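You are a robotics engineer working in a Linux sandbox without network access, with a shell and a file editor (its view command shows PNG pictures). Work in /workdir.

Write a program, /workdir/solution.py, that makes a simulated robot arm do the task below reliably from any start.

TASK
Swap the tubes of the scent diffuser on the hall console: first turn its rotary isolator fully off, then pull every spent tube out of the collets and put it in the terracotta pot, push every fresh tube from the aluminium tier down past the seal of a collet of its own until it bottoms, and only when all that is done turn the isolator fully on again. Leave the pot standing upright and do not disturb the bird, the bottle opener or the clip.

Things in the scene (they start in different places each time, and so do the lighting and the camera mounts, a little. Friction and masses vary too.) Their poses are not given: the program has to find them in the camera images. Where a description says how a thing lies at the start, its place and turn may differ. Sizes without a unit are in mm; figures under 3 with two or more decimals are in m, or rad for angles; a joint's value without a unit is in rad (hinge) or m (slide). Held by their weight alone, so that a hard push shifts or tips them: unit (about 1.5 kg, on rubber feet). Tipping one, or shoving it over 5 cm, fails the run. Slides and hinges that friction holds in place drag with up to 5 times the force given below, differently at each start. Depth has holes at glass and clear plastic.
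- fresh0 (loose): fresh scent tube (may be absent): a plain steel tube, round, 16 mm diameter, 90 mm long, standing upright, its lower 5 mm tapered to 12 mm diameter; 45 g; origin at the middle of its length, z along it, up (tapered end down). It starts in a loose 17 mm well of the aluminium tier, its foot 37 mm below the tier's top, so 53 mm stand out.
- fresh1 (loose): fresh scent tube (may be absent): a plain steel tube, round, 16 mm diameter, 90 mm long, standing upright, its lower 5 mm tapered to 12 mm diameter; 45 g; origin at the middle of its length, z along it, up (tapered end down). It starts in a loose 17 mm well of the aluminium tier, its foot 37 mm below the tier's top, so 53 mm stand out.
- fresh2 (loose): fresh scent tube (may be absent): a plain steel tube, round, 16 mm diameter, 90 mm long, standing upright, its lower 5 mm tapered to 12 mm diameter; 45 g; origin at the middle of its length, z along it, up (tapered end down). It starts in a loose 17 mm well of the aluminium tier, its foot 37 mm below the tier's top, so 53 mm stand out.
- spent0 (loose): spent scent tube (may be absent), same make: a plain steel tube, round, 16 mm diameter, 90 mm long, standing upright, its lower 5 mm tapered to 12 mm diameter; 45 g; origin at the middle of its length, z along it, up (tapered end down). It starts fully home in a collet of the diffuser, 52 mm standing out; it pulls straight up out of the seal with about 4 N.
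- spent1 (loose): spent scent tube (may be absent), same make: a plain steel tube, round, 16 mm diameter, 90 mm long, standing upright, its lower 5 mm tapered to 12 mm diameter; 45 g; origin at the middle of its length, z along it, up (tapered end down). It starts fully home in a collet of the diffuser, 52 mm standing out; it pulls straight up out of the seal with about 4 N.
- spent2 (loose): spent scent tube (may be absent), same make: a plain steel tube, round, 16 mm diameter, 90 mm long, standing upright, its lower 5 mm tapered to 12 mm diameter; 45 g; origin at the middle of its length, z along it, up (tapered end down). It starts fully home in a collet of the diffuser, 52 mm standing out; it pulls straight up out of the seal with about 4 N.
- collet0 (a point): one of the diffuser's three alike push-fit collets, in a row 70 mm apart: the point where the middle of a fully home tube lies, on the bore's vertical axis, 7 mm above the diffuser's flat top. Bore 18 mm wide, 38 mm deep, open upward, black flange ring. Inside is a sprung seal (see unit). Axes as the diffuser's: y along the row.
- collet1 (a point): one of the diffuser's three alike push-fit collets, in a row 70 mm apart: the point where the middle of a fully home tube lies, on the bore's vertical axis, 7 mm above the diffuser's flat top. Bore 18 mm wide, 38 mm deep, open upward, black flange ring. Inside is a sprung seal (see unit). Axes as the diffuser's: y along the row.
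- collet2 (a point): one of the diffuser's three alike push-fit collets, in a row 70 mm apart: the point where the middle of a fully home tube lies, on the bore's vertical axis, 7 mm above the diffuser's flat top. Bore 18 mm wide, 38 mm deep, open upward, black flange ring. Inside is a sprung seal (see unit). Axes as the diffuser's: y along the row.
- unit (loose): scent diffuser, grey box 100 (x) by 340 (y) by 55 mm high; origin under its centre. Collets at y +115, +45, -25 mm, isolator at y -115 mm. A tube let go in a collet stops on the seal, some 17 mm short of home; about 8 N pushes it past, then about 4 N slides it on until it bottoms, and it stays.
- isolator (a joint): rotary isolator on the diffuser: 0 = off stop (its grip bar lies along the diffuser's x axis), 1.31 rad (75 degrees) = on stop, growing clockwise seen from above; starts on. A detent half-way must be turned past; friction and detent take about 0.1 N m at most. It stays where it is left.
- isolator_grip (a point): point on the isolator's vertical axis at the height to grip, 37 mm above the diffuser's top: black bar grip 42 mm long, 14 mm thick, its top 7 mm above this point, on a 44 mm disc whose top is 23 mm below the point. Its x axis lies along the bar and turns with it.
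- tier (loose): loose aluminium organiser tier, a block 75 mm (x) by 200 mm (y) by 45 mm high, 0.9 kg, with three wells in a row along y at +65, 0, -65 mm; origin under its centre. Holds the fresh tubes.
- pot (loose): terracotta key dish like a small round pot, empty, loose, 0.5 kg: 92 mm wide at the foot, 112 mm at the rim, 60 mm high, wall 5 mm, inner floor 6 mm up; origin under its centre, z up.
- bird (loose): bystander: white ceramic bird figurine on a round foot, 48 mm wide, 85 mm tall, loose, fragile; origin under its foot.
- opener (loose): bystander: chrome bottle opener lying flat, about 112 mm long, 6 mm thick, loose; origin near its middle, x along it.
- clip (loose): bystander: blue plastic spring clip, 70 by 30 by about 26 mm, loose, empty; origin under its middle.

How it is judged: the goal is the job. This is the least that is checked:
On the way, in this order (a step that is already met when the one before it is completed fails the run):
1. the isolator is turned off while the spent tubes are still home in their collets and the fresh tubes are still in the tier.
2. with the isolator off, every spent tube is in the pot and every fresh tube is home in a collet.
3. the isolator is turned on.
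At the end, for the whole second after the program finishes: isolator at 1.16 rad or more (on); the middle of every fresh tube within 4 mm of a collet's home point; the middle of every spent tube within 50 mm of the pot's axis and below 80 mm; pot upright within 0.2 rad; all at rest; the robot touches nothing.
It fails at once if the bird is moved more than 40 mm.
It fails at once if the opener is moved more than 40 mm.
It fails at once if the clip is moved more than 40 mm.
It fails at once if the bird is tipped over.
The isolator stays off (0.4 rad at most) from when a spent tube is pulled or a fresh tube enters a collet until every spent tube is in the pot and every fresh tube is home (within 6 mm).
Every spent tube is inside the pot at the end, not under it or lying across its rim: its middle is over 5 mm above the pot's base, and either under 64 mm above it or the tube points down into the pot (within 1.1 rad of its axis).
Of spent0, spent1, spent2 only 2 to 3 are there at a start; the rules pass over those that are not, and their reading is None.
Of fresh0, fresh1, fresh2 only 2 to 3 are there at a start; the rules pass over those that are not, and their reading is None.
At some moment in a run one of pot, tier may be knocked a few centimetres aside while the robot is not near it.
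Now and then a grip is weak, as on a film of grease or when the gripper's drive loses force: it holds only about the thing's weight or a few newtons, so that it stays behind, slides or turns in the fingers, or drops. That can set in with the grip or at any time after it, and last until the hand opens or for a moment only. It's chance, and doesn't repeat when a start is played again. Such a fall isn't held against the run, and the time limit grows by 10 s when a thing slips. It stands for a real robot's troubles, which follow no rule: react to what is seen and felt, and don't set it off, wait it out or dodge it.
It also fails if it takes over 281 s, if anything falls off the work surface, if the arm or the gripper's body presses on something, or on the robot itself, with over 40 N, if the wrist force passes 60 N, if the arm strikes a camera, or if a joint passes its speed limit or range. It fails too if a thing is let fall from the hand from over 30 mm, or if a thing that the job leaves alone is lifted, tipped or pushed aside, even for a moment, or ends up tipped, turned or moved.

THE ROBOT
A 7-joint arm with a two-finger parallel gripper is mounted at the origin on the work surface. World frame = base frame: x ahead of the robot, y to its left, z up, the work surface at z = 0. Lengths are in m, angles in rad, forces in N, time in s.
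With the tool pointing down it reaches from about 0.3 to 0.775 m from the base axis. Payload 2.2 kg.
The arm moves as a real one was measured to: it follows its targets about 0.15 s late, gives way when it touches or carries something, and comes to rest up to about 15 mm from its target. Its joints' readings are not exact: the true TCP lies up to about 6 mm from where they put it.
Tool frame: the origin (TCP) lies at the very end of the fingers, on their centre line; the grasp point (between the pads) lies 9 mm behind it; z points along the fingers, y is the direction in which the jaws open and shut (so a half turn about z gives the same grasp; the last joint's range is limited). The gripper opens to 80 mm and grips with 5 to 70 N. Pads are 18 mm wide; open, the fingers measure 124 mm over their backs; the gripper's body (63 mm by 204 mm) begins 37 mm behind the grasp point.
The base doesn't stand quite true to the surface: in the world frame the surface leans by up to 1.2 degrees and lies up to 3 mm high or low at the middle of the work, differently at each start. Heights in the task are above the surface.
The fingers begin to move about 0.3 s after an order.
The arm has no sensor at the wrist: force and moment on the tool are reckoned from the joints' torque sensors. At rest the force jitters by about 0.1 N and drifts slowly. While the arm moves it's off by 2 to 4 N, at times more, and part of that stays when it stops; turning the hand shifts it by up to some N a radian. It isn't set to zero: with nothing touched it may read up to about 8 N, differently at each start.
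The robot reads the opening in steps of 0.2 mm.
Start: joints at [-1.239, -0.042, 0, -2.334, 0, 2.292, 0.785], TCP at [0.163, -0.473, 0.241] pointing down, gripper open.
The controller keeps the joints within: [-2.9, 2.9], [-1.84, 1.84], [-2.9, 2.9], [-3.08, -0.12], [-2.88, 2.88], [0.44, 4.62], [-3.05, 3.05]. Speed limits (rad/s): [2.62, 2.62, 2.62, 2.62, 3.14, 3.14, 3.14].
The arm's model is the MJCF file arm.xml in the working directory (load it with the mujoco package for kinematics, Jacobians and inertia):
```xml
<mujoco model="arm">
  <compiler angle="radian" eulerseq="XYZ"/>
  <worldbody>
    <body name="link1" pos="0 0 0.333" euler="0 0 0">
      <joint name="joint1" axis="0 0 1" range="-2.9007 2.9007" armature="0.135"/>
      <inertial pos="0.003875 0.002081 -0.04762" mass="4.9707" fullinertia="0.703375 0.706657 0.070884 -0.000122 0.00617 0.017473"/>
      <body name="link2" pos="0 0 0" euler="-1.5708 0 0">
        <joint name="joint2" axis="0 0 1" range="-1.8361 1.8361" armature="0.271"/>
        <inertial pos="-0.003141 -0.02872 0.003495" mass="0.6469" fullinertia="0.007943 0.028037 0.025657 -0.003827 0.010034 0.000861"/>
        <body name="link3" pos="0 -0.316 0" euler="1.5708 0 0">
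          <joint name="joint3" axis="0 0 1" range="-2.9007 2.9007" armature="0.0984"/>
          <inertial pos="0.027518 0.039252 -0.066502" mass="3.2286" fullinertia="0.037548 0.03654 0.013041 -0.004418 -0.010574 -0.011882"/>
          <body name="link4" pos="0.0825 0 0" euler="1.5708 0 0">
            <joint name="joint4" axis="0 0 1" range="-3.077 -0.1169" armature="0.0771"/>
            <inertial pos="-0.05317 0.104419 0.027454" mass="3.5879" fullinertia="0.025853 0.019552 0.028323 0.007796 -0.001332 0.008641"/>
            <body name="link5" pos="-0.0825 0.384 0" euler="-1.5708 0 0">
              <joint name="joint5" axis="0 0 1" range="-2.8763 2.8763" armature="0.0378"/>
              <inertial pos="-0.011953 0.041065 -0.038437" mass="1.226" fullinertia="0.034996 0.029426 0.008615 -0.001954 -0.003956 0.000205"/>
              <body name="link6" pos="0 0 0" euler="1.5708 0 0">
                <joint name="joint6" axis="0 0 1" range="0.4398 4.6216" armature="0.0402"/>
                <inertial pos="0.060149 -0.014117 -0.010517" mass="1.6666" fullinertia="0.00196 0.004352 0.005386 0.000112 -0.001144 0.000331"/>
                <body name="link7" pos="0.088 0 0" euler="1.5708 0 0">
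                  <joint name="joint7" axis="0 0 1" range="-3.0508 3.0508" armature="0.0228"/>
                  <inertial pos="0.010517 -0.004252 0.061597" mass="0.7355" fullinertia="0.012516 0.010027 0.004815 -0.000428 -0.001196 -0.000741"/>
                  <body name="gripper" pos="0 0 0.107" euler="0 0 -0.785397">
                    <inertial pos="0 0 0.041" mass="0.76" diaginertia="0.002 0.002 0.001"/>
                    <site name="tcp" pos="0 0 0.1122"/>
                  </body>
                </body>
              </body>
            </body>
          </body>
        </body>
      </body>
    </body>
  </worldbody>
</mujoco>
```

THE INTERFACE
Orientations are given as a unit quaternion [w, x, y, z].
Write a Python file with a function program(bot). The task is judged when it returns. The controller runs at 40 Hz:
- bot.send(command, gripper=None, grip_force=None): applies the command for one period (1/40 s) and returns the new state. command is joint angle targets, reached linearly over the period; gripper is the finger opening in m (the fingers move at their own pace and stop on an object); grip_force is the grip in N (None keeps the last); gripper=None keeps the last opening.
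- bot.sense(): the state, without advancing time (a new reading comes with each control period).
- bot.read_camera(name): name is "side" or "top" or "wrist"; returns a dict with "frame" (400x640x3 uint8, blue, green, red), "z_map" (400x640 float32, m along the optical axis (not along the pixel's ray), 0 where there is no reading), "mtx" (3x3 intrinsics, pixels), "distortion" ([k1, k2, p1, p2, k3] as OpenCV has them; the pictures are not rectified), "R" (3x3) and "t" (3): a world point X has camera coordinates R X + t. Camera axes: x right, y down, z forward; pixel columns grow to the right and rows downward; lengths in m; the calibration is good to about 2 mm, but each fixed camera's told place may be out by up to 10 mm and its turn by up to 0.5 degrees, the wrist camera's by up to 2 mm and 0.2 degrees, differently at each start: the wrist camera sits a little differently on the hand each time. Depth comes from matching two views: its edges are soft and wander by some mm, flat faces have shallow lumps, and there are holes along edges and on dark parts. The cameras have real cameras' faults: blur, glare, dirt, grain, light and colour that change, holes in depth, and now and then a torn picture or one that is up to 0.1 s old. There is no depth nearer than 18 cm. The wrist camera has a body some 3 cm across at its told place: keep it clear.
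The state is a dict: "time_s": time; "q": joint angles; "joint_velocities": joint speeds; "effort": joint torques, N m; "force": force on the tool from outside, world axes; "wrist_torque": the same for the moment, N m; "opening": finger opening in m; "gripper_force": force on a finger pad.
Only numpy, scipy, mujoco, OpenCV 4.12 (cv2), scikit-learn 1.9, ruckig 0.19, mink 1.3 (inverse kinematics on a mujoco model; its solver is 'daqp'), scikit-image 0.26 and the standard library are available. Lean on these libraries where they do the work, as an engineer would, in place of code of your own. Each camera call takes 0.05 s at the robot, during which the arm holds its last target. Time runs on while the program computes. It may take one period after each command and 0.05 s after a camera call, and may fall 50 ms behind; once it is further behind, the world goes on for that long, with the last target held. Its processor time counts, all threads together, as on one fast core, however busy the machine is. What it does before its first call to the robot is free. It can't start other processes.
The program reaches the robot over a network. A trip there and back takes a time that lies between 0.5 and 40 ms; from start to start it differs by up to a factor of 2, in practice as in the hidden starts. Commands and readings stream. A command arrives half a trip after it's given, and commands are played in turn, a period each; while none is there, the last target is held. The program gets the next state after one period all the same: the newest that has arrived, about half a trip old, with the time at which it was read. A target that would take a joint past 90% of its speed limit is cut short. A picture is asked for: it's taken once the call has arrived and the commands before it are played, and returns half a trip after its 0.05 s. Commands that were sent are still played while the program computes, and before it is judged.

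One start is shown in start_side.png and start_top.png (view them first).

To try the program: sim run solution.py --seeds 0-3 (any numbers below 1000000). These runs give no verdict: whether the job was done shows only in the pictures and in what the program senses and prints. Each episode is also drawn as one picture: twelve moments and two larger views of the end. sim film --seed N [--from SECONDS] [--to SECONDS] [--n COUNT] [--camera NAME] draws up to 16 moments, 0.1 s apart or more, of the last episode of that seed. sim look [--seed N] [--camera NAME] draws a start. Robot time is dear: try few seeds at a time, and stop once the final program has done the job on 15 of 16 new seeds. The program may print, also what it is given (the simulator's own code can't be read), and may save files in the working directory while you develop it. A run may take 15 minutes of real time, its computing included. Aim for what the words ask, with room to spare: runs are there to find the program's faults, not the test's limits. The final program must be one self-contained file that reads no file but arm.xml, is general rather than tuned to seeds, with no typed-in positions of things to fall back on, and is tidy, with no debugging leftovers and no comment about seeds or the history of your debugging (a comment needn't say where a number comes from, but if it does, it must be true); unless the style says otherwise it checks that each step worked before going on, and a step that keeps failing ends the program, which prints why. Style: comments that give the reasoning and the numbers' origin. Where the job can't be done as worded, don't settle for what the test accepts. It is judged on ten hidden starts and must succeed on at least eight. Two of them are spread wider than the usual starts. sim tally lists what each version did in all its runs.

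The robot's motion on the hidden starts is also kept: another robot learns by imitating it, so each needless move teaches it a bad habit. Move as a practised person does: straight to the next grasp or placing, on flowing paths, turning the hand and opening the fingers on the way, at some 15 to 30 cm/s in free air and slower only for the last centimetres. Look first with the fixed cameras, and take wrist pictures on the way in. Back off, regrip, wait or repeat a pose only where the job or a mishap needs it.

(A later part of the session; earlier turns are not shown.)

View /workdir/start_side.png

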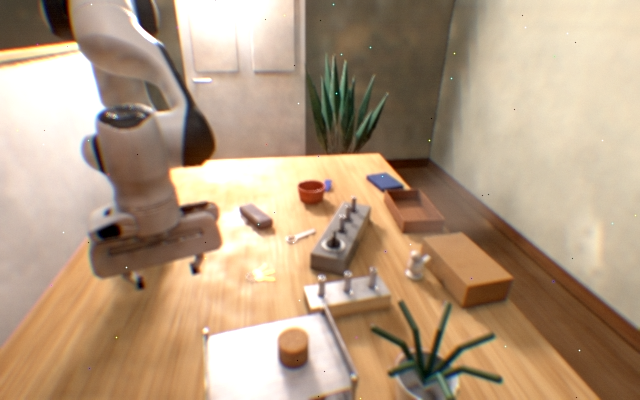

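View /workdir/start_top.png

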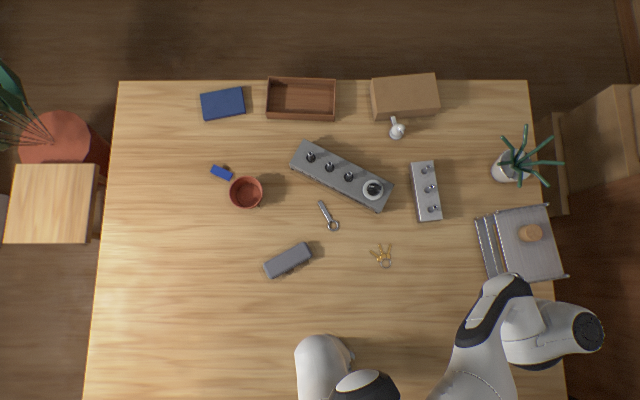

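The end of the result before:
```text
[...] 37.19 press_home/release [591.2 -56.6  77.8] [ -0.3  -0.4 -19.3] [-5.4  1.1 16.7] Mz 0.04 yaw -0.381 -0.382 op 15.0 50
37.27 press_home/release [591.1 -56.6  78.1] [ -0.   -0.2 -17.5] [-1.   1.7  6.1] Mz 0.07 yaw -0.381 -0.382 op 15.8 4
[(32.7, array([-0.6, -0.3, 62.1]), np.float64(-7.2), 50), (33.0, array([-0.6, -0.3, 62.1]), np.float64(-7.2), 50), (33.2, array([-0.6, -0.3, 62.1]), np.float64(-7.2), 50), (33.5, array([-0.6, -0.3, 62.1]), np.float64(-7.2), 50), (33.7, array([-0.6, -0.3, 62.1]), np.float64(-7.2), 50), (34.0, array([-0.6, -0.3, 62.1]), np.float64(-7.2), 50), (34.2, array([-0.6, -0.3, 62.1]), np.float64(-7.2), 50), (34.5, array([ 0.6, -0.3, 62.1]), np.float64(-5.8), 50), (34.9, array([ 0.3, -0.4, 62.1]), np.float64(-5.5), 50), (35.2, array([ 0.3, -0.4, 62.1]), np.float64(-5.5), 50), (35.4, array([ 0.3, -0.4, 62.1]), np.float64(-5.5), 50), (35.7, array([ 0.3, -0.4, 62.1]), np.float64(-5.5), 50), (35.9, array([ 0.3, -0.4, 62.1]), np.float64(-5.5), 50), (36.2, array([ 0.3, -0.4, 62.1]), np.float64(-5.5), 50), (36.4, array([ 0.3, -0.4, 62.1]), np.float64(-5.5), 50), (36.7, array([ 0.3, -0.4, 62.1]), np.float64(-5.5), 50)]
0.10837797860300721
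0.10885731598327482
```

```bash
cd /workdir; cat src/a_arm.py
```

```bash
cd /workdir; cat src/b_see.py
```

```bash
cd /workdir; head -c 28000 src/c_job.py
```

```bash
cd /workdir; tail -c +28001 src/c_job.py; sim tally
```

```text
"""Swap the tubes of the scent diffuser.

The top camera gives the layout; the wrist camera, read on the way in, gives each grasp and
placing to about a millimetre in the hand's own frame, so that the errors of the joint readings
drop out.  Positions are in the "work frame": the base frame, levelled to the surface that the
top camera sees.  Units are m, rad, N and s.
"""
import contextlib
import copy
import itertools
from collections import deque
from dataclasses import dataclass

import cv2
import mink
import mujoco
import numpy as np
import ruckig
from scipy.spatial.transform import Rotation

cv2.setNumThreads(1)

# ---------------------------------------------------------------- sizes, from the task sheet
TUBE_LENGTH, TUBE_RADIUS, FOOT_RADIUS = 0.090, 0.008, 0.006
UNIT_SIZE, COLLET_YS, ISOLATOR_Y = (0.100, 0.340, 0.055), (0.115, 0.045, -0.025), -0.115
TIER_SIZE, WELL_YS = (0.075, 0.200, 0.045), (0.065, 0.0, -0.065)
COLLET_TUBE_TOP = UNIT_SIZE[2] + 0.052
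WELL_TUBE_TOP = TIER_SIZE[2] + 0.053
BAR_TOP, BAR_THICKNESS, ISOLATOR_TRAVEL = UNIT_SIZE[2] + 0.044, 0.014, 1.31
POT_HEIGHT, POT_RADIUS, POT_FLOOR = 0.060, 0.056, 0.006
PERIOD = 1 / 40


class Failure(Exception):
    """A step that kept failing; it ends the program."""


def unit_vector(angle):
    return np.array([np.cos(angle), np.sin(angle)])


def planar_axes(yaw):
    return np.c_[unit_vector(yaw), unit_vector(yaw + np.pi / 2)]


def wrap(angle, period=2 * np.pi):
    return (angle + period / 2) % period - period / 2


# ---------------------------------------------------------------- motion
class Profile:
    """A jerk-limited reference for a few coordinates, which can be re-aimed in mid-move."""

    def __init__(self, start, acceleration, jerk):
        self.size = len(start)
        self.position, self.goal = np.array(start, float), np.array(start, float)
        self.velocity, self.acceleration = np.zeros(self.size), np.zeros(self.size)
        self.limits = acceleration, jerk
        self.planner, self.path = ruckig.Ruckig(self.size), ruckig.Trajectory(self.size)
        self.time = self.duration = 0.0

    def aim(self, goal, speed, duration=0.0, vigour=1.0):
        self.goal = np.array(goal, float).reshape(self.size)
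        way = self.goal - self.position
        # Sharing the speed out among the axes keeps it near `speed` on diagonals too.
        share = np.maximum(np.abs(way) / (np.linalg.norm(way) + 1e-9), 0.3)
        job = ruckig.InputParameter(self.size)
        job.current_position, job.current_velocity = self.position, self.velocity
        job.current_acceleration = self.acceleration
        job.target_position, job.max_velocity = self.goal, speed * share
        job.max_acceleration, job.max_jerk = ([vigour * limit] * self.size for limit in self.limits)
        job.synchronization = ruckig.Synchronization.Phase
        if duration > 0:
            job.minimum_duration = duration
        self.planner.calculate(job, self.path)
        self.time, self.duration = 0.0, self.path.duration

    def hold(self, position):
        self.position, self.goal = (np.array(position, float).reshape(self.size) for _ in range(2))
        self.velocity, self.acceleration = np.zeros(self.size), np.zeros(self.size)
        self.time = self.duration = 0.0

    def advance(self, dt):
        if self.time < self.duration:
            self.time = min(self.time + dt, self.duration)
            self.position, self.velocity, self.acceleration = map(np.array, self.path.at_time(self.time))
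        else:
            self.hold(self.goal)

    @property
    def time_left(self):
        return self.duration - self.time

    @property
    def distance_left(self):
        return np.linalg.norm(self.goal - self.position)


class Arm:
    """Makes the soft arm follow three overlapping references: across, up, and turning.

    The arm acts as a spring and damper (joint part plus Cartesian part) with dry friction.  The
    numbers below were fitted to logged free motion.  Each target is offset by the stretch which
    that spring needs to supply inertia, damping and friction; a slow integral takes up the rest.
    """

    JOINT_STIFFNESS = np.array([40.0, 30, 50, 25, 35, 25, 10])
    TOOL_STIFFNESS = np.repeat([535.0, 14.7], 3)
    JOINT_DAMPING = np.array([5.4, 7.3, 5.3, 3.5, 3.5, 2.5, 1.0])
    TOOL_DAMPING = np.repeat([25.0, 2.0], 3)
    FRICTION = np.array([0.75, 0.09, 0.73, 0.51, 0.79, 0.97, 0.47])
    FRICTION_PER_LOAD = np.array([0, 0.022, 0, 0.012, 0, 0, 0])  # of the gravity torque
    BIAS = np.array([0.04, -1.1, -0.04, 0.29, 0.29, -0.09, 0.1])
    DELAY = 0.085  # from giving a target to reading its effect
    NEAREST = 0.29  # paths are bent round the base: any nearer, the elbow is folded to its limit
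    EASY_SPEEDS = np.array([1.1, 1.1, 1.1, 1.1, 1.6, 1.6, 1.6])  # half the speed limits, or less
    PICTURE_HOLD = 0.075  # the target stands still for about this long during a camera call

    # Tool motions (x, y, z, and turns about them) left without feedback, so the arm gives way.
    FREE, ALONG_Z, HELD = np.zeros(6), np.array([0, 0, 1, 0, 0, 0]), np.ones(6)

    def __init__(self, bot, model, frame):
        self.bot, self.model, self.frame = bot, model, frame
        self.data = mujoco.MjData(model)
        self.state = bot.sense()
        self.reference = mink.Configuration(model, self.state["q"].copy())
        self.reach = mink.FrameTask("tcp", "site", position_cost=1.0, orientation_cost=0.5)
        # The spare degree of freedom goes to keeping the elbow up (joint 3 near zero).
        self.posture = mink.PostureTask(model, cost=[0, 0, 0.003, 0, 0, 0, 0])
        self.posture.set_target(np.zeros(7))
        self.ranges = [mink.ConfigurationLimit(model, min_distance_from_limits=0.08),
                       mink.VelocityLimit(model, {f"joint{n}": 2.2 for n in range(1, 8)})]
        self.pace = 1.0  # the references' time runs slow whenever a joint would hurry
        self._read_pose()
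        self.across = Profile(self.position[:2], 0.7, 4.0)
        self.up = Profile(self.position[2:], 0.7, 4.0)
        lean = np.cross([0, 0, -1], self.rotation[:, 2])
        self.turn = Profile([np.arctan2(self.rotation[1, 0], self.rotation[0, 0]), *lean[:2]], 3.0, 15.0)
        self.clock = 0.0
        self.history = deque([(0.0, self.state["q"].copy(), self.position)], maxlen=12)
        self.integral = np.zeros(7)
        self.lag = np.zeros(3)  # reference minus reading, at the TCP
        self.yielding = self.FREE
        self.stale_steps, self.owed = 0, 0.0  # after a picture: readings to ignore, time to make up
        self.lifts = deque([self.state["force"][2]], maxlen=12)  # the last upward force readings
        self.opening = self.grip_force = None

    def _read_pose(self):
        self.data.qpos[:] = self.state["q"]
        mujoco.mj_kinematics(self.model, self.data)
        self.position = self.frame.to_work(self.data.site_xpos[0])
        self.rotation = self.frame.axes.T @ self.data.site_xmat[0].reshape(3, 3)

    @staticmethod
    def orientation(yaw, lean_x=0.0, lean_y=0.0):
        """Tool axes: pointing down with x at `yaw`, then leant about a level axis."""
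        c, s = unit_vector(yaw)
        return Rotation.from_rotvec([lean_x, lean_y, 0]).as_matrix() @ [[c, s, 0], [s, -c, 0], [0, 0, -1]]

    def _solve(self, configuration, point, turn, dt):
        """Takes `configuration` to a pose, as far as the joints can go in `dt`."""
        rotation = mink.SO3.from_matrix(self.frame.axes @ self.orientation(*turn))
        self.reach.set_target(mink.SE3.from_rotation_and_translation(rotation, self.frame.to_base(point)))
        for _ in range(2):
            speed = mink.solve_ik(configuration, [self.reach, self.posture], dt / 2, "daqp",
                                  damping=1e-4, limits=self.ranges)
            configuration.integrate_inplace(speed, dt / 2)

    def rehearse(self, poses):
        """Whether the arm can go through (point, turn) poses in turn without meeting a limit,
        whipping a joint round, swinging or straightening its elbow, or folding up its wrist."""
        configuration = mink.Configuration(self.model, self.reference.q)
        for start, end in zip(poses, poses[1:]):
            start, end = np.r_[start], np.r_[end]
            # In steps of 2 cm or 0.1 rad, with about three times that turn allowed to any joint.
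            count = int(max(np.linalg.norm(end[:3] - start[:3]) / 0.02, np.linalg.norm(end[3:] - start[3:]) / 0.1)) + 1
            for pose in np.linspace(start, end, count + 1)[1:]:
                self._solve(configuration, pose[:3], pose[3:], 0.15)
                room = np.min(abs(configuration.q[:, None] - self.model.jnt_range))
                if (np.linalg.norm(self.reach.compute_error(configuration)) > 0.004 or room < 0.15
                        or abs(configuration.q[2]) > 0.7 or configuration.q[3] > -0.7 or configuration.q[5] < 1.0):
                    return False
        return True

    def step(self, dt=PERIOD):
        """Moves the references on by `dt` and sends one command."""
        dt, self.owed = dt + self.owed, 0.0
        for profile in (self.across, self.up, self.turn):
            profile.advance(dt * self.pace)
        self.clock += dt
        point = np.r_[self.across.position, self.up.position]
        point[:2] *= max(1, self.NEAREST / np.hypot(*point[:2]))
        axes, before = self.frame.axes, self.reference.q
        self._solve(self.reference, point, self.turn.position, dt)
        q = self.reference.q
        speed = (q - before) / dt
        self.pace = min(1.0, self.pace + 0.03, self.pace / max(np.max(abs(speed) / self.EASY_SPEEDS), 1e-3))
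        self.history.append((self.clock, q, point))

        data = self.reference.data
        jacobian, inertial = np.zeros((6, 7)), np.zeros(7)
        mujoco.mj_jacSite(self.model, data, jacobian[:3], jacobian[3:], 0)
        mujoco.mj_forward(self.model, data)
        push = np.r_[axes @ np.r_[self.across.acceleration, self.up.acceleration], 0, 0, self.turn.acceleration[0]]
        inverse = np.linalg.pinv(jacobian, rcond=0.02)
        mujoco.mj_mulM(self.model, data, inertial, inverse @ push * self.pace ** 2)
        stiffness = np.diag(self.JOINT_STIFFNESS) + jacobian.T * self.TOOL_STIFFNESS @ jacobian
        damping = np.diag(self.JOINT_DAMPING) + jacobian.T * self.TOOL_DAMPING @ jacobian

        error = self._delayed(1, dt) - self.state["q"]
        error -= inverse @ (self.yielding * (jacobian @ error))
        if self.stale_steps:
            error, self.stale_steps = np.zeros(7), self.stale_steps - 1
        self.integral = np.clip(self.integral + 2.0 * PERIOD * stiffness @ error, -1.5, 1.5)
        # Friction is met in the direction each joint ought to go, its error included; only nine
        # tenths of it, and with small gains, because the delay would make more of either hunt.
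        friction = self.FRICTION + self.FRICTION_PER_LOAD * abs(data.qfrc_bias)
        friction = 0.9 * friction * np.tanh((speed + 5.0 * error) / 0.012)
        torque = inertial + damping @ speed + friction + self.BIAS + self.integral
        target = q + 0.3 * error + np.linalg.solve(stiffness, torque)
        self.state = self.bot.send(np.clip(target, *self.model.jnt_range.T), self.opening, self.grip_force)
        self._read_pose()
        self.lag = self._delayed(2, 0.0) - self.position
        self.lifts.append(self.state["force"][2])

    def _delayed(self, field, extra):
        """The reference (joints or TCP) that the newest reading should show."""
        times = [entry[0] for entry in self.history]
        values = np.array([entry[field] for entry in self.history])
        return np.array([np.interp(self.clock - extra - self.DELAY, times, column) for column in values.T])

    def picture(self, camera):
        """Takes a picture without stopping: the held target is that of the middle of the hold."""
        self.step(PERIOD + self.PICTURE_HOLD / 2)
        shot = self.bot.read_camera(camera)
        held = self.bot.sense()["time_s"] - self.state["time_s"]
        # The target leads the arm by about 0.15 s, so a longer hold takes the arm no further.
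        self.owed = np.clip(held, self.PICTURE_HOLD / 2, 0.15) - self.PICTURE_HOLD / 2
        self.stale_steps = 2 if held < 0.12 else 6
        return shot

    def relax(self):
        """Moves the references to where the arm is, so that it stops leaning on what it touches."""
        self.across.aim(self.position[:2], 0.1)
        self.up.aim(self.position[2], 0.15)

    def lift_force(self, samples):
        return np.mean(list(self.lifts)[-samples:])


class Frame:
    """The work frame: the base frame tilted and raised onto the plane z = a x + b y + c."""

    def __init__(self, a, b, c):
        normal = np.array([-a, -b, 1.0]) / np.linalg.norm([a, b, 1.0])
        self.axes = Rotation.from_rotvec(np.cross([0, 0, 1], normal)).as_matrix()
        self.origin = np.array([0, 0, c])

    def to_work(self, point):
        return (point - self.origin) @ self.axes

    def to_base(self, point):
        return self.axes @ point + self.origin
```

```text


# ---------------------------------------------------------------- seeing
class View:
    """One picture, with its camera placed in the work frame."""

    def __init__(self, shot, frame):
        self.colour, self.depth = shot["frame"], shot["z_map"]
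        self.matrix, self.distortion = np.asarray(shot["mtx"]), np.asarray(shot["distortion"])
        self.rotation = shot["R"] @ frame.axes
        self.eye = frame.to_work(-shot["R"].T @ shot["t"])
        self.floor = 0.0  # height of the surface, as this picture has it

    def placed(self, rotation, eye):
        """The same picture with its camera placed otherwise."""
        other = copy.copy(self)
        other.rotation, other.eye = rotation, eye
        return other

    def turned(self, rotation_vector, pivot):
        turn = Rotation.from_rotvec(rotation_vector).as_matrix()
        return self.placed(self.rotation @ turn.T, pivot + turn @ (self.eye - pivot))

    def cloud(self, stride):
        rows, columns = np.nonzero(self.depth[::stride, ::stride] > 0)
        pixels = np.c_[columns, rows].astype(np.float32) * stride
        rays = cv2.undistortPoints(pixels[:, None], self.matrix, self.distortion)[:, 0]
        depth = self.depth[rows * stride, columns * stride, None]
        return np.c_[rays * depth, depth] @ self.rotation + self.eye

    def clean_cloud(self):
        """All points, with heights above the surface, but for the false ones that fringe the fingers."""
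        wide_holes = cv2.morphologyEx((self.depth == 0).astype(np.uint8), cv2.MORPH_OPEN, np.ones((15, 15)))
        trimmed = copy.copy(self)
        trimmed.depth = np.where(cv2.dilate(wide_holes, np.ones((15, 15))), 0, self.depth)
        return trimmed.cloud(1) - [0, 0, self.floor]

    def project(self, points):
        """Pixels and depths of points."""
        local = (np.atleast_2d(points) - self.eye) @ self.rotation.T
        pixels = cv2.projectPoints(local, np.zeros(3), np.zeros(3), self.matrix, self.distortion)[0]
        return pixels[:, 0], local[:, 2]

    def plan(self, centre, height, half, cell):
        """The picture as it falls on the level plane at `height`: a square map about `centre`."""
        count = 2 * round(half / cell) + 1
        corner = np.asarray(centre[:2]) - cell * (count // 2)
        # Map rows run along x and columns along y.
        to_camera = self.rotation @ np.c_[[0, cell, 0], [cell, 0, 0], np.r_[corner, height] - self.eye]
        maps = cv2.initUndistortRectifyMap(self.matrix, self.distortion, np.linalg.inv(to_camera),
                                           np.eye(3), (count, count), cv2.CV_32FC1)
        depth = cv2.remap(self.depth, *maps, cv2.INTER_NEAREST)
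        index = np.arange(count, dtype=np.float32)
        plane_depth = to_camera[2, 0] * index + to_camera[2, 1] * index[:, None] + to_camera[2, 2]
        seen = self.eye[2] + (height - self.eye[2]) * depth / plane_depth
        seen[depth == 0] = np.nan
        return Plan(corner, cell, seen, cv2.remap(self.colour, *maps, cv2.INTER_LINEAR))


@dataclass
class Plan:
    corner: np.ndarray
    cell: float
    height: np.ndarray  # of whatever is seen through each cell; NaN without a reading
    colour: np.ndarray

    def peak(self, score):
        """The best place in a map of scores (the same size or centred in it), and its score."""
        at = np.array(np.unravel_index(score.argmax(), score.shape))
        place = at + (np.array(self.height.shape) - score.shape) / 2
        for axis, line in enumerate((score[:, at[1]], score[at[0]])):
            if 0 < at[axis] < len(line) - 1:
                place[axis] += parabola_peak(*line[at[axis] - 1:at[axis] + 2])
        return self.corner + place * self.cell, float(score.max())


def parabola_peak(before, best, after):
    return 0.5 * (after - before) / max(2 * best - before - after, 1e-9)


def grid(half, cell):
    steps = np.arange(-round(half / cell), round(half / cell) + 1, dtype=np.float32) * np.float32(cell)
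    return np.meshgrid(steps, steps, indexing="ij")


def fit_surface(points):
    """(a, b, c) of the plane z = a x + b y + c through the bare surface among `points`."""
    points = points[(points[:, 0] > 0.15) & (points[:, 0] < 0.8) & (abs(points[:, 1]) < 0.55)
                    & (abs(points[:, 2]) < 0.035)]
    if len(points) < 100:
        return None
    design = np.c_[points[:, :2], np.ones(len(points))]
    plane = np.array([0, 0, np.median(points[:, 2])])
    for tolerance in (0.02, 0.01, 0.005, 0.003):
        near = abs(design @ plane - points[:, 2]) < tolerance
        plane = np.linalg.lstsq(design[near], points[near, 2], rcond=None)[0]
    return plane


@dataclass
class Pose:
    """Where a thing stands: the point on the surface under its middle, and its turn."""
    xy: np.ndarray
    floor: float = 0.0
    yaw: float = 0.0
    score: float = 0.0

    def along(self, y):
        return self.xy + y * unit_vector(self.yaw + np.pi / 2)


def match_block(view, size, guess, reach, yaws, cell):
    """Finds a block's flat top: its outline must be filled at that height, with a drop all round.

    The score is 1 for a block seen whole; parts that are hidden count neither way.
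    """
    half = np.hypot(*size[:2]) / 2 + 0.012
    top = guess.floor + size[2]
    plan = view.plan(guess.xy, top, half + reach, cell)
    rise = plan.height - top
    evidence = (abs(rise) < 0.007).astype(np.float32) - (rise < -0.007)
    a, b = grid(half, cell)
    found = []
    for yaw in yaws:
        c, s = unit_vector(yaw).astype(np.float32)
        outside = np.maximum(abs(a * c + b * s) - size[0] / 2, abs(b * c - a * s) - size[1] / 2)
        pattern = (np.clip(-outside / cell, -1, 1) * np.clip((0.014 - outside) / cell, 0, 1)).astype(np.float32)
        found.append(plan.peak(cv2.matchTemplate(evidence, pattern / abs(pattern).sum(), cv2.TM_CCORR)))
    scores = [score for _, score in found]
    best = int(np.argmax(scores))
    yaw = yaws[best]
    if 0 < best < len(yaws) - 1:
        yaw += parabola_peak(*scores[best - 1:best + 2]) * (yaws[1] - yaws[0])
    return Pose(found[best][0], guess.floor, yaw, scores[best])


def find_block(view, size, guess, reach, turn):
    """A block within `reach` and `turn` of a guess: a coarse search, then a fine one."""
    coarse = match_block(view, size, guess, reach, guess.yaw + np.arange(-turn, turn + 0.01, 0.1), 0.007)
    return match_block(view, size, coarse, 0.012, coarse.yaw + np.linspace(-0.09, 0.09, 7), 0.003)


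def find_pot(view, guess, reach, cell):
    """Finds the pot: a terracotta disc with a raised rim, hollow inside and free outside."""
    plan = view.plan(guess.xy, guess.floor + POT_HEIGHT - 0.003, POT_RADIUS + 0.02 + reach, cell)
    height = plan.height - guess.floor
    # Stereo depth rounds the thin rim off, so anything over half its height counts as rim.
    raised = ((height > POT_HEIGHT / 2) & (height < POT_HEIGHT + 0.008)).astype(np.float32)
    raised -= height < POT_HEIGHT / 2
    blue, green, red = cv2.split(plan.colour.astype(np.float32) + 8)
    redness = np.log(red * blue ** 0.5 / green ** 1.5)  # wood is as warm, but not as short of green
    redness = np.clip((redness - np.median(redness)) / 0.15 - 1, -1, 1) * ~(height > POT_HEIGHT + 0.008)
    radius = np.hypot(*grid(POT_RADIUS + 0.02, cell))

    def mean(image, inner, outer):
        ring = np.clip(np.minimum(radius - inner, outer - radius) / cell + 0.5, 0, 1).astype(np.float32)
        return cv2.matchTemplate(image.astype(np.float32), ring / ring.sum(), cv2.TM_CCORR)

    around = POT_RADIUS + 0.002, POT_RADIUS + 0.014
    xy, score = plan.peak(mean(raised, POT_RADIUS - 0.006, POT_RADIUS) - mean(raised, *around)
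                          - 0.5 * mean(raised, -1, 0.025)
                          + mean(redness, 0.035, POT_RADIUS) - mean(redness, *around))
    return Pose(xy, guess.floor, 0.0, score / 4.5)


def isolator_end(view, unit):
    """Turns the diffuser's pose so that the isolator is at its -y end, by the bulk it adds there."""
    def bulk(y):
        plan = view.plan(unit.along(y), unit.floor + UNIT_SIZE[2] + 0.01, 0.03, 0.003)
        rise = np.clip(plan.height - unit.floor - UNIT_SIZE[2], 0, 0.015)
        return np.nanmean(rise) if np.isfinite(rise).mean() > 0.2 else 0.005
    if bulk(-ISOLATOR_Y) > bulk(ISOLATOR_Y):
        unit.yaw = wrap(unit.yaw + np.pi)
    return unit


def tube_evidence(view, xy, top):
    """From +1 (depth shows a tube whose top is at `top`) to -1 (it shows free air there)."""
    heights = top - np.linspace(0.004, 0.025, 8)
    pixels, depths = view.project(np.c_[np.tile(xy, (8, 1)), heights])
    votes = []
    for (u, v), depth, height in zip(np.round(pixels).astype(int), depths, heights):
        half = max(2, round(0.006 * view.matrix[0, 0] / depth))
        patch = view.depth[max(v - half, 0):max(v + half + 1, 0), max(u - half, 0):max(u + half + 1, 0)]
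        if patch.size and (patch > 0).mean() > 0.5:
            beyond = np.percentile(patch[patch > 0], 25) - depth
            votes.append(1 if abs(beyond + 0.005) < 0.018 else -1 if beyond > 0.02 else 0)
    return sum(votes) / len(heights)


# Circles seen in colour, as (radius, sense): the sense is +1 where it gets brighter outward, -1
# where darker and 0 where either may be.  Radii and heights were measured in wrist pictures.
FLANGE_HEIGHT = UNIT_SIZE[2] + 0.001
FLANGE_LOOKS = [([(0.0157, 1)], FLANGE_HEIGHT), ([(0.0157, -1)], FLANGE_HEIGHT)]  # black, or white with glare
DIAL_LOOKS = [([(0.033, -1)], UNIT_SIZE[2] + 0.006), ([(0.022, 1)], UNIT_SIZE[2] + 0.014)]  # white ring, black disc
TUBE_END_EDGES = [(0.0044, 1), (TUBE_RADIUS, 0)]  # the dark bore, and the outside
CIRCLE_SCORE = 0.42  # true circles scored over 0.5 in test pictures, other places under 0.35


def find_circle(view, edges, guess, height, reach):
    """The centre of concentric edges on a level plane, and the share of them that is seen."""
    outer = max(radius for radius, _ in edges)
    cell = 0.0004 if outer < 0.01 else 0.0006
    half = outer + 3 * cell
    plan = view.plan(guess, view.floor + height, half + reach, cell)
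    grey = cv2.GaussianBlur(np.log(plan.colour.mean(axis=2, dtype=np.float32) + 20), (0, 0), 1.2)
    along_x, along_y = np.gradient(grey)
    # Edges count by their direction, hardly by their strength, so that glints and shadows don't pull.
    strength = np.hypot(along_x, along_y) + 1e-6
    weight = strength / (strength + 0.02)
    angle = np.arctan2(along_y, along_x)
    field = np.dstack([np.cos(angle), np.sin(angle), np.cos(2 * angle), np.sin(2 * angle)]) * weight[..., None]
    a, b = grid(half, cell)
    angle, pattern = np.arctan2(b, a), np.zeros(a.shape + (4,), np.float32)
    for radius, sense in edges:
        ring = np.exp(-0.5 * ((np.hypot(a, b) - radius) / cell) ** 2)
        ring /= ring.sum() * len(edges)
        if sense:
            pattern[..., :2] += np.dstack([np.cos(angle), np.sin(angle)]) * (sense * ring[..., None])
        else:
            pattern[..., 2:] += np.dstack([np.cos(2 * angle), np.sin(2 * angle)]) * ring[..., None]
    return plan.peak(cv2.matchTemplate(field.astype(np.float32), pattern, cv2.TM_CCORR))


def find_on_unit(view, y, guess, reach):
    """The centre of the collet or the isolator at `y` on the diffuser; None if it isn't seen."""
    for edges, height in DIAL_LOOKS if y == ISOLATOR_Y else FLANGE_LOOKS:
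        xy, score = find_circle(view, edges, guess, height, reach)
        if score > CIRCLE_SCORE:
            return xy
    return None


def match_tube_end(view, end, tapered):
    """How far a held tube's outline lies from that of one which runs along +x and ends at `end`.

    The tube is too near for depth, so it shows as a hole in the depth map.  Returns the shift of
    the outline within the level plane through the tube's axis, and a score.
    """
    circle = np.array([[0, *unit_vector(angle)] for angle in np.linspace(0, 2 * np.pi, 24)])
    body = end + np.vstack([circle * (FOOT_RADIUS if tapered else TUBE_RADIUS),
                            circle * TUBE_RADIUS - [0.005, 0, 0], circle * TUBE_RADIUS - [0.05, 0, 0]])
    outline = (view.eye + (body - view.eye) * ((end[2] - view.eye[2]) / (body[:, 2:] - view.eye[2])))[:, :2]
    cell, half = 0.0005, 0.014
    centre = np.array([outline[:, 0].max() - 0.008, end[1]])
    inside = np.zeros(grid(half, cell)[0].shape, np.uint8)
    corners = np.round((outline - centre + half)[:, ::-1] / cell * 16).astype(np.int32)
    cv2.fillConvexPoly(inside, cv2.convexHull(corners), 1, shift=4)
    inward = cv2.distanceTransform(inside, cv2.DIST_L2, 3) - cv2.distanceTransform(1 - inside, cv2.DIST_L2, 3)
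    pattern = (inward * np.exp(-0.5 * (inward * cell / 0.002) ** 2)).astype(np.float32)
    plan = view.plan(centre, end[2], half + 0.034, cell)
    beyond = (end[2] - plan.height) * np.sign(view.eye[2] - end[2]) > 0.01
    score = cv2.matchTemplate(np.where(beyond, -1, 1).astype(np.float32), pattern / abs(pattern).sum(), cv2.TM_CCORR)
    middle = score.shape[1] // 2
    place, score = plan.peak(score[:, middle - 12:middle + 13])  # the jaws keep it within 6 mm sideways
    return place - centre, score


def find_lying_tubes(view):
    """Tubes lying on the surface, the tier, the diffuser or the pot's rim, as poses along them."""
    # Mapped from straight above, the sides of things shrink to slivers under their tops.
    cell, count = 0.002, 400
    corner = view.eye[:2] - cell * count / 2
    points = view.clean_cloud()
    index = np.round((points[:, :2] - corner) / cell).astype(int)
    within = np.all((index >= 0) & (index < count), axis=1)
    tops = np.full((count, count), -1.0)
    np.maximum.at(tops, tuple(index[within].T), points[within, 2])
    found = []
    for support in (0.0, TIER_SIZE[2], UNIT_SIZE[2], POT_HEIGHT):
        rise = tops - support
        # The bottle opener is lower than this band; the clip is wider than a tube, and shorter.
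        votes = np.where(tops == -1, 0, np.where((rise > 0.009) & (rise < 0.025), 1, -1))
        band = (cv2.GaussianBlur(votes.astype(np.float32), (0, 0), 1.0) > 0.05).astype(np.uint8)
        band = cv2.morphologyEx(band, cv2.MORPH_OPEN, np.ones((3, 3)))
        for outline in cv2.findContours(band, cv2.RETR_LIST, cv2.CHAIN_APPROX_NONE)[0]:
            middle, sides, _ = cv2.minAreaRect(outline)
            if not (0.074 < max(sides) * cell < 0.102 and 0.007 < min(sides) * cell < 0.024):
                continue
            cells = outline[:, 0, ::-1].astype(float)
            along = np.linalg.svd(cells - cells.mean(axis=0), full_matrices=False)[2][0]
            tube = Pose(corner + np.array(middle[::-1]) * cell, support, np.arctan2(*along[::-1]))
            # A tube has an even crest 16 mm up all along its middle, and falls away on both sides.
            along, aside = ((points[:, :2] - tube.xy) @ planar_axes(tube.yaw)).T
            crest, *flanks = (points[(abs(along) < 0.035) & (abs(aside - offset) < half), 2] - support
                              for offset, half in ((0, 0.004), (0.015, 0.005), (-0.015, 0.005)))
            if (len(crest) > 100 and np.mean(abs(crest - 0.015) < 0.004) > 0.85
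                    and all(flank.size == 0 or np.percentile(flank, 20) < 0.009 for flank in flanks)):
                found.append(tube)
    return found


class Relief:
    """Heights of everything on the surface, for planning the recovery of a dropped tube."""

    CELL, CORNER, SHAPE = 0.004, np.array([0.0, -0.8]), (250, 400)

    def __init__(self, overhead):
        # The top camera can't see flat things, so where only it has looked, 8 mm are assumed.
        self.rough = np.fmax(self.grown(self.heights(overhead), 0.012), 0.008)
        self.fine = np.full(self.SHAPE, np.nan)
        self.tight = self.wide = self.rough

    def add(self, view, tube=None):
        """Enters a wrist picture, leaving out the lying `tube`."""
        points = view.clean_cloud()
        if tube:
            along, aside = ((points[:, :2] - tube.xy) @ planar_axes(tube.yaw)).T
            points[(abs(along) < 0.05) & (abs(aside) < 0.013) & (points[:, 2] < tube.floor + 0.022), 2] = tube.floor
        seen = self.heights(points)
        self.fine = np.where(np.isnan(seen), self.fine, seen)
        fine = self.grown(self.fine, 0.004)
        self.tight = np.where(np.isnan(fine), self.rough, fine)
        self.wide = self.grown(self.tight, 0.008)

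    def cells(self, points):
        index = np.clip(np.round((points[:, :2] - self.CORNER) / self.CELL), 0, np.array(self.SHAPE) - 1)
        return tuple(index.astype(int).T)

    def heights(self, points):
        index, size = np.ravel_multi_index(self.cells(points), self.SHAPE), np.prod(self.SHAPE)
        total, count = np.bincount(index, points[:, 2], size), np.bincount(index, minlength=size)
        return (total / np.where(count, count, np.nan)).reshape(self.SHAPE)

    def grown(self, heights, by):
        size = 2 * round(by / self.CELL) + 1
        grown = cv2.dilate(np.nan_to_num(heights, nan=-1), cv2.getStructuringElement(cv2.MORPH_ELLIPSE, (size, size)))
        return np.where(grown > -1, grown, np.nan)

    def clearance(self, points, wide=False):
        return np.min(points[:, 2] - (self.wide if wide else self.tight)[self.cells(points)])
```

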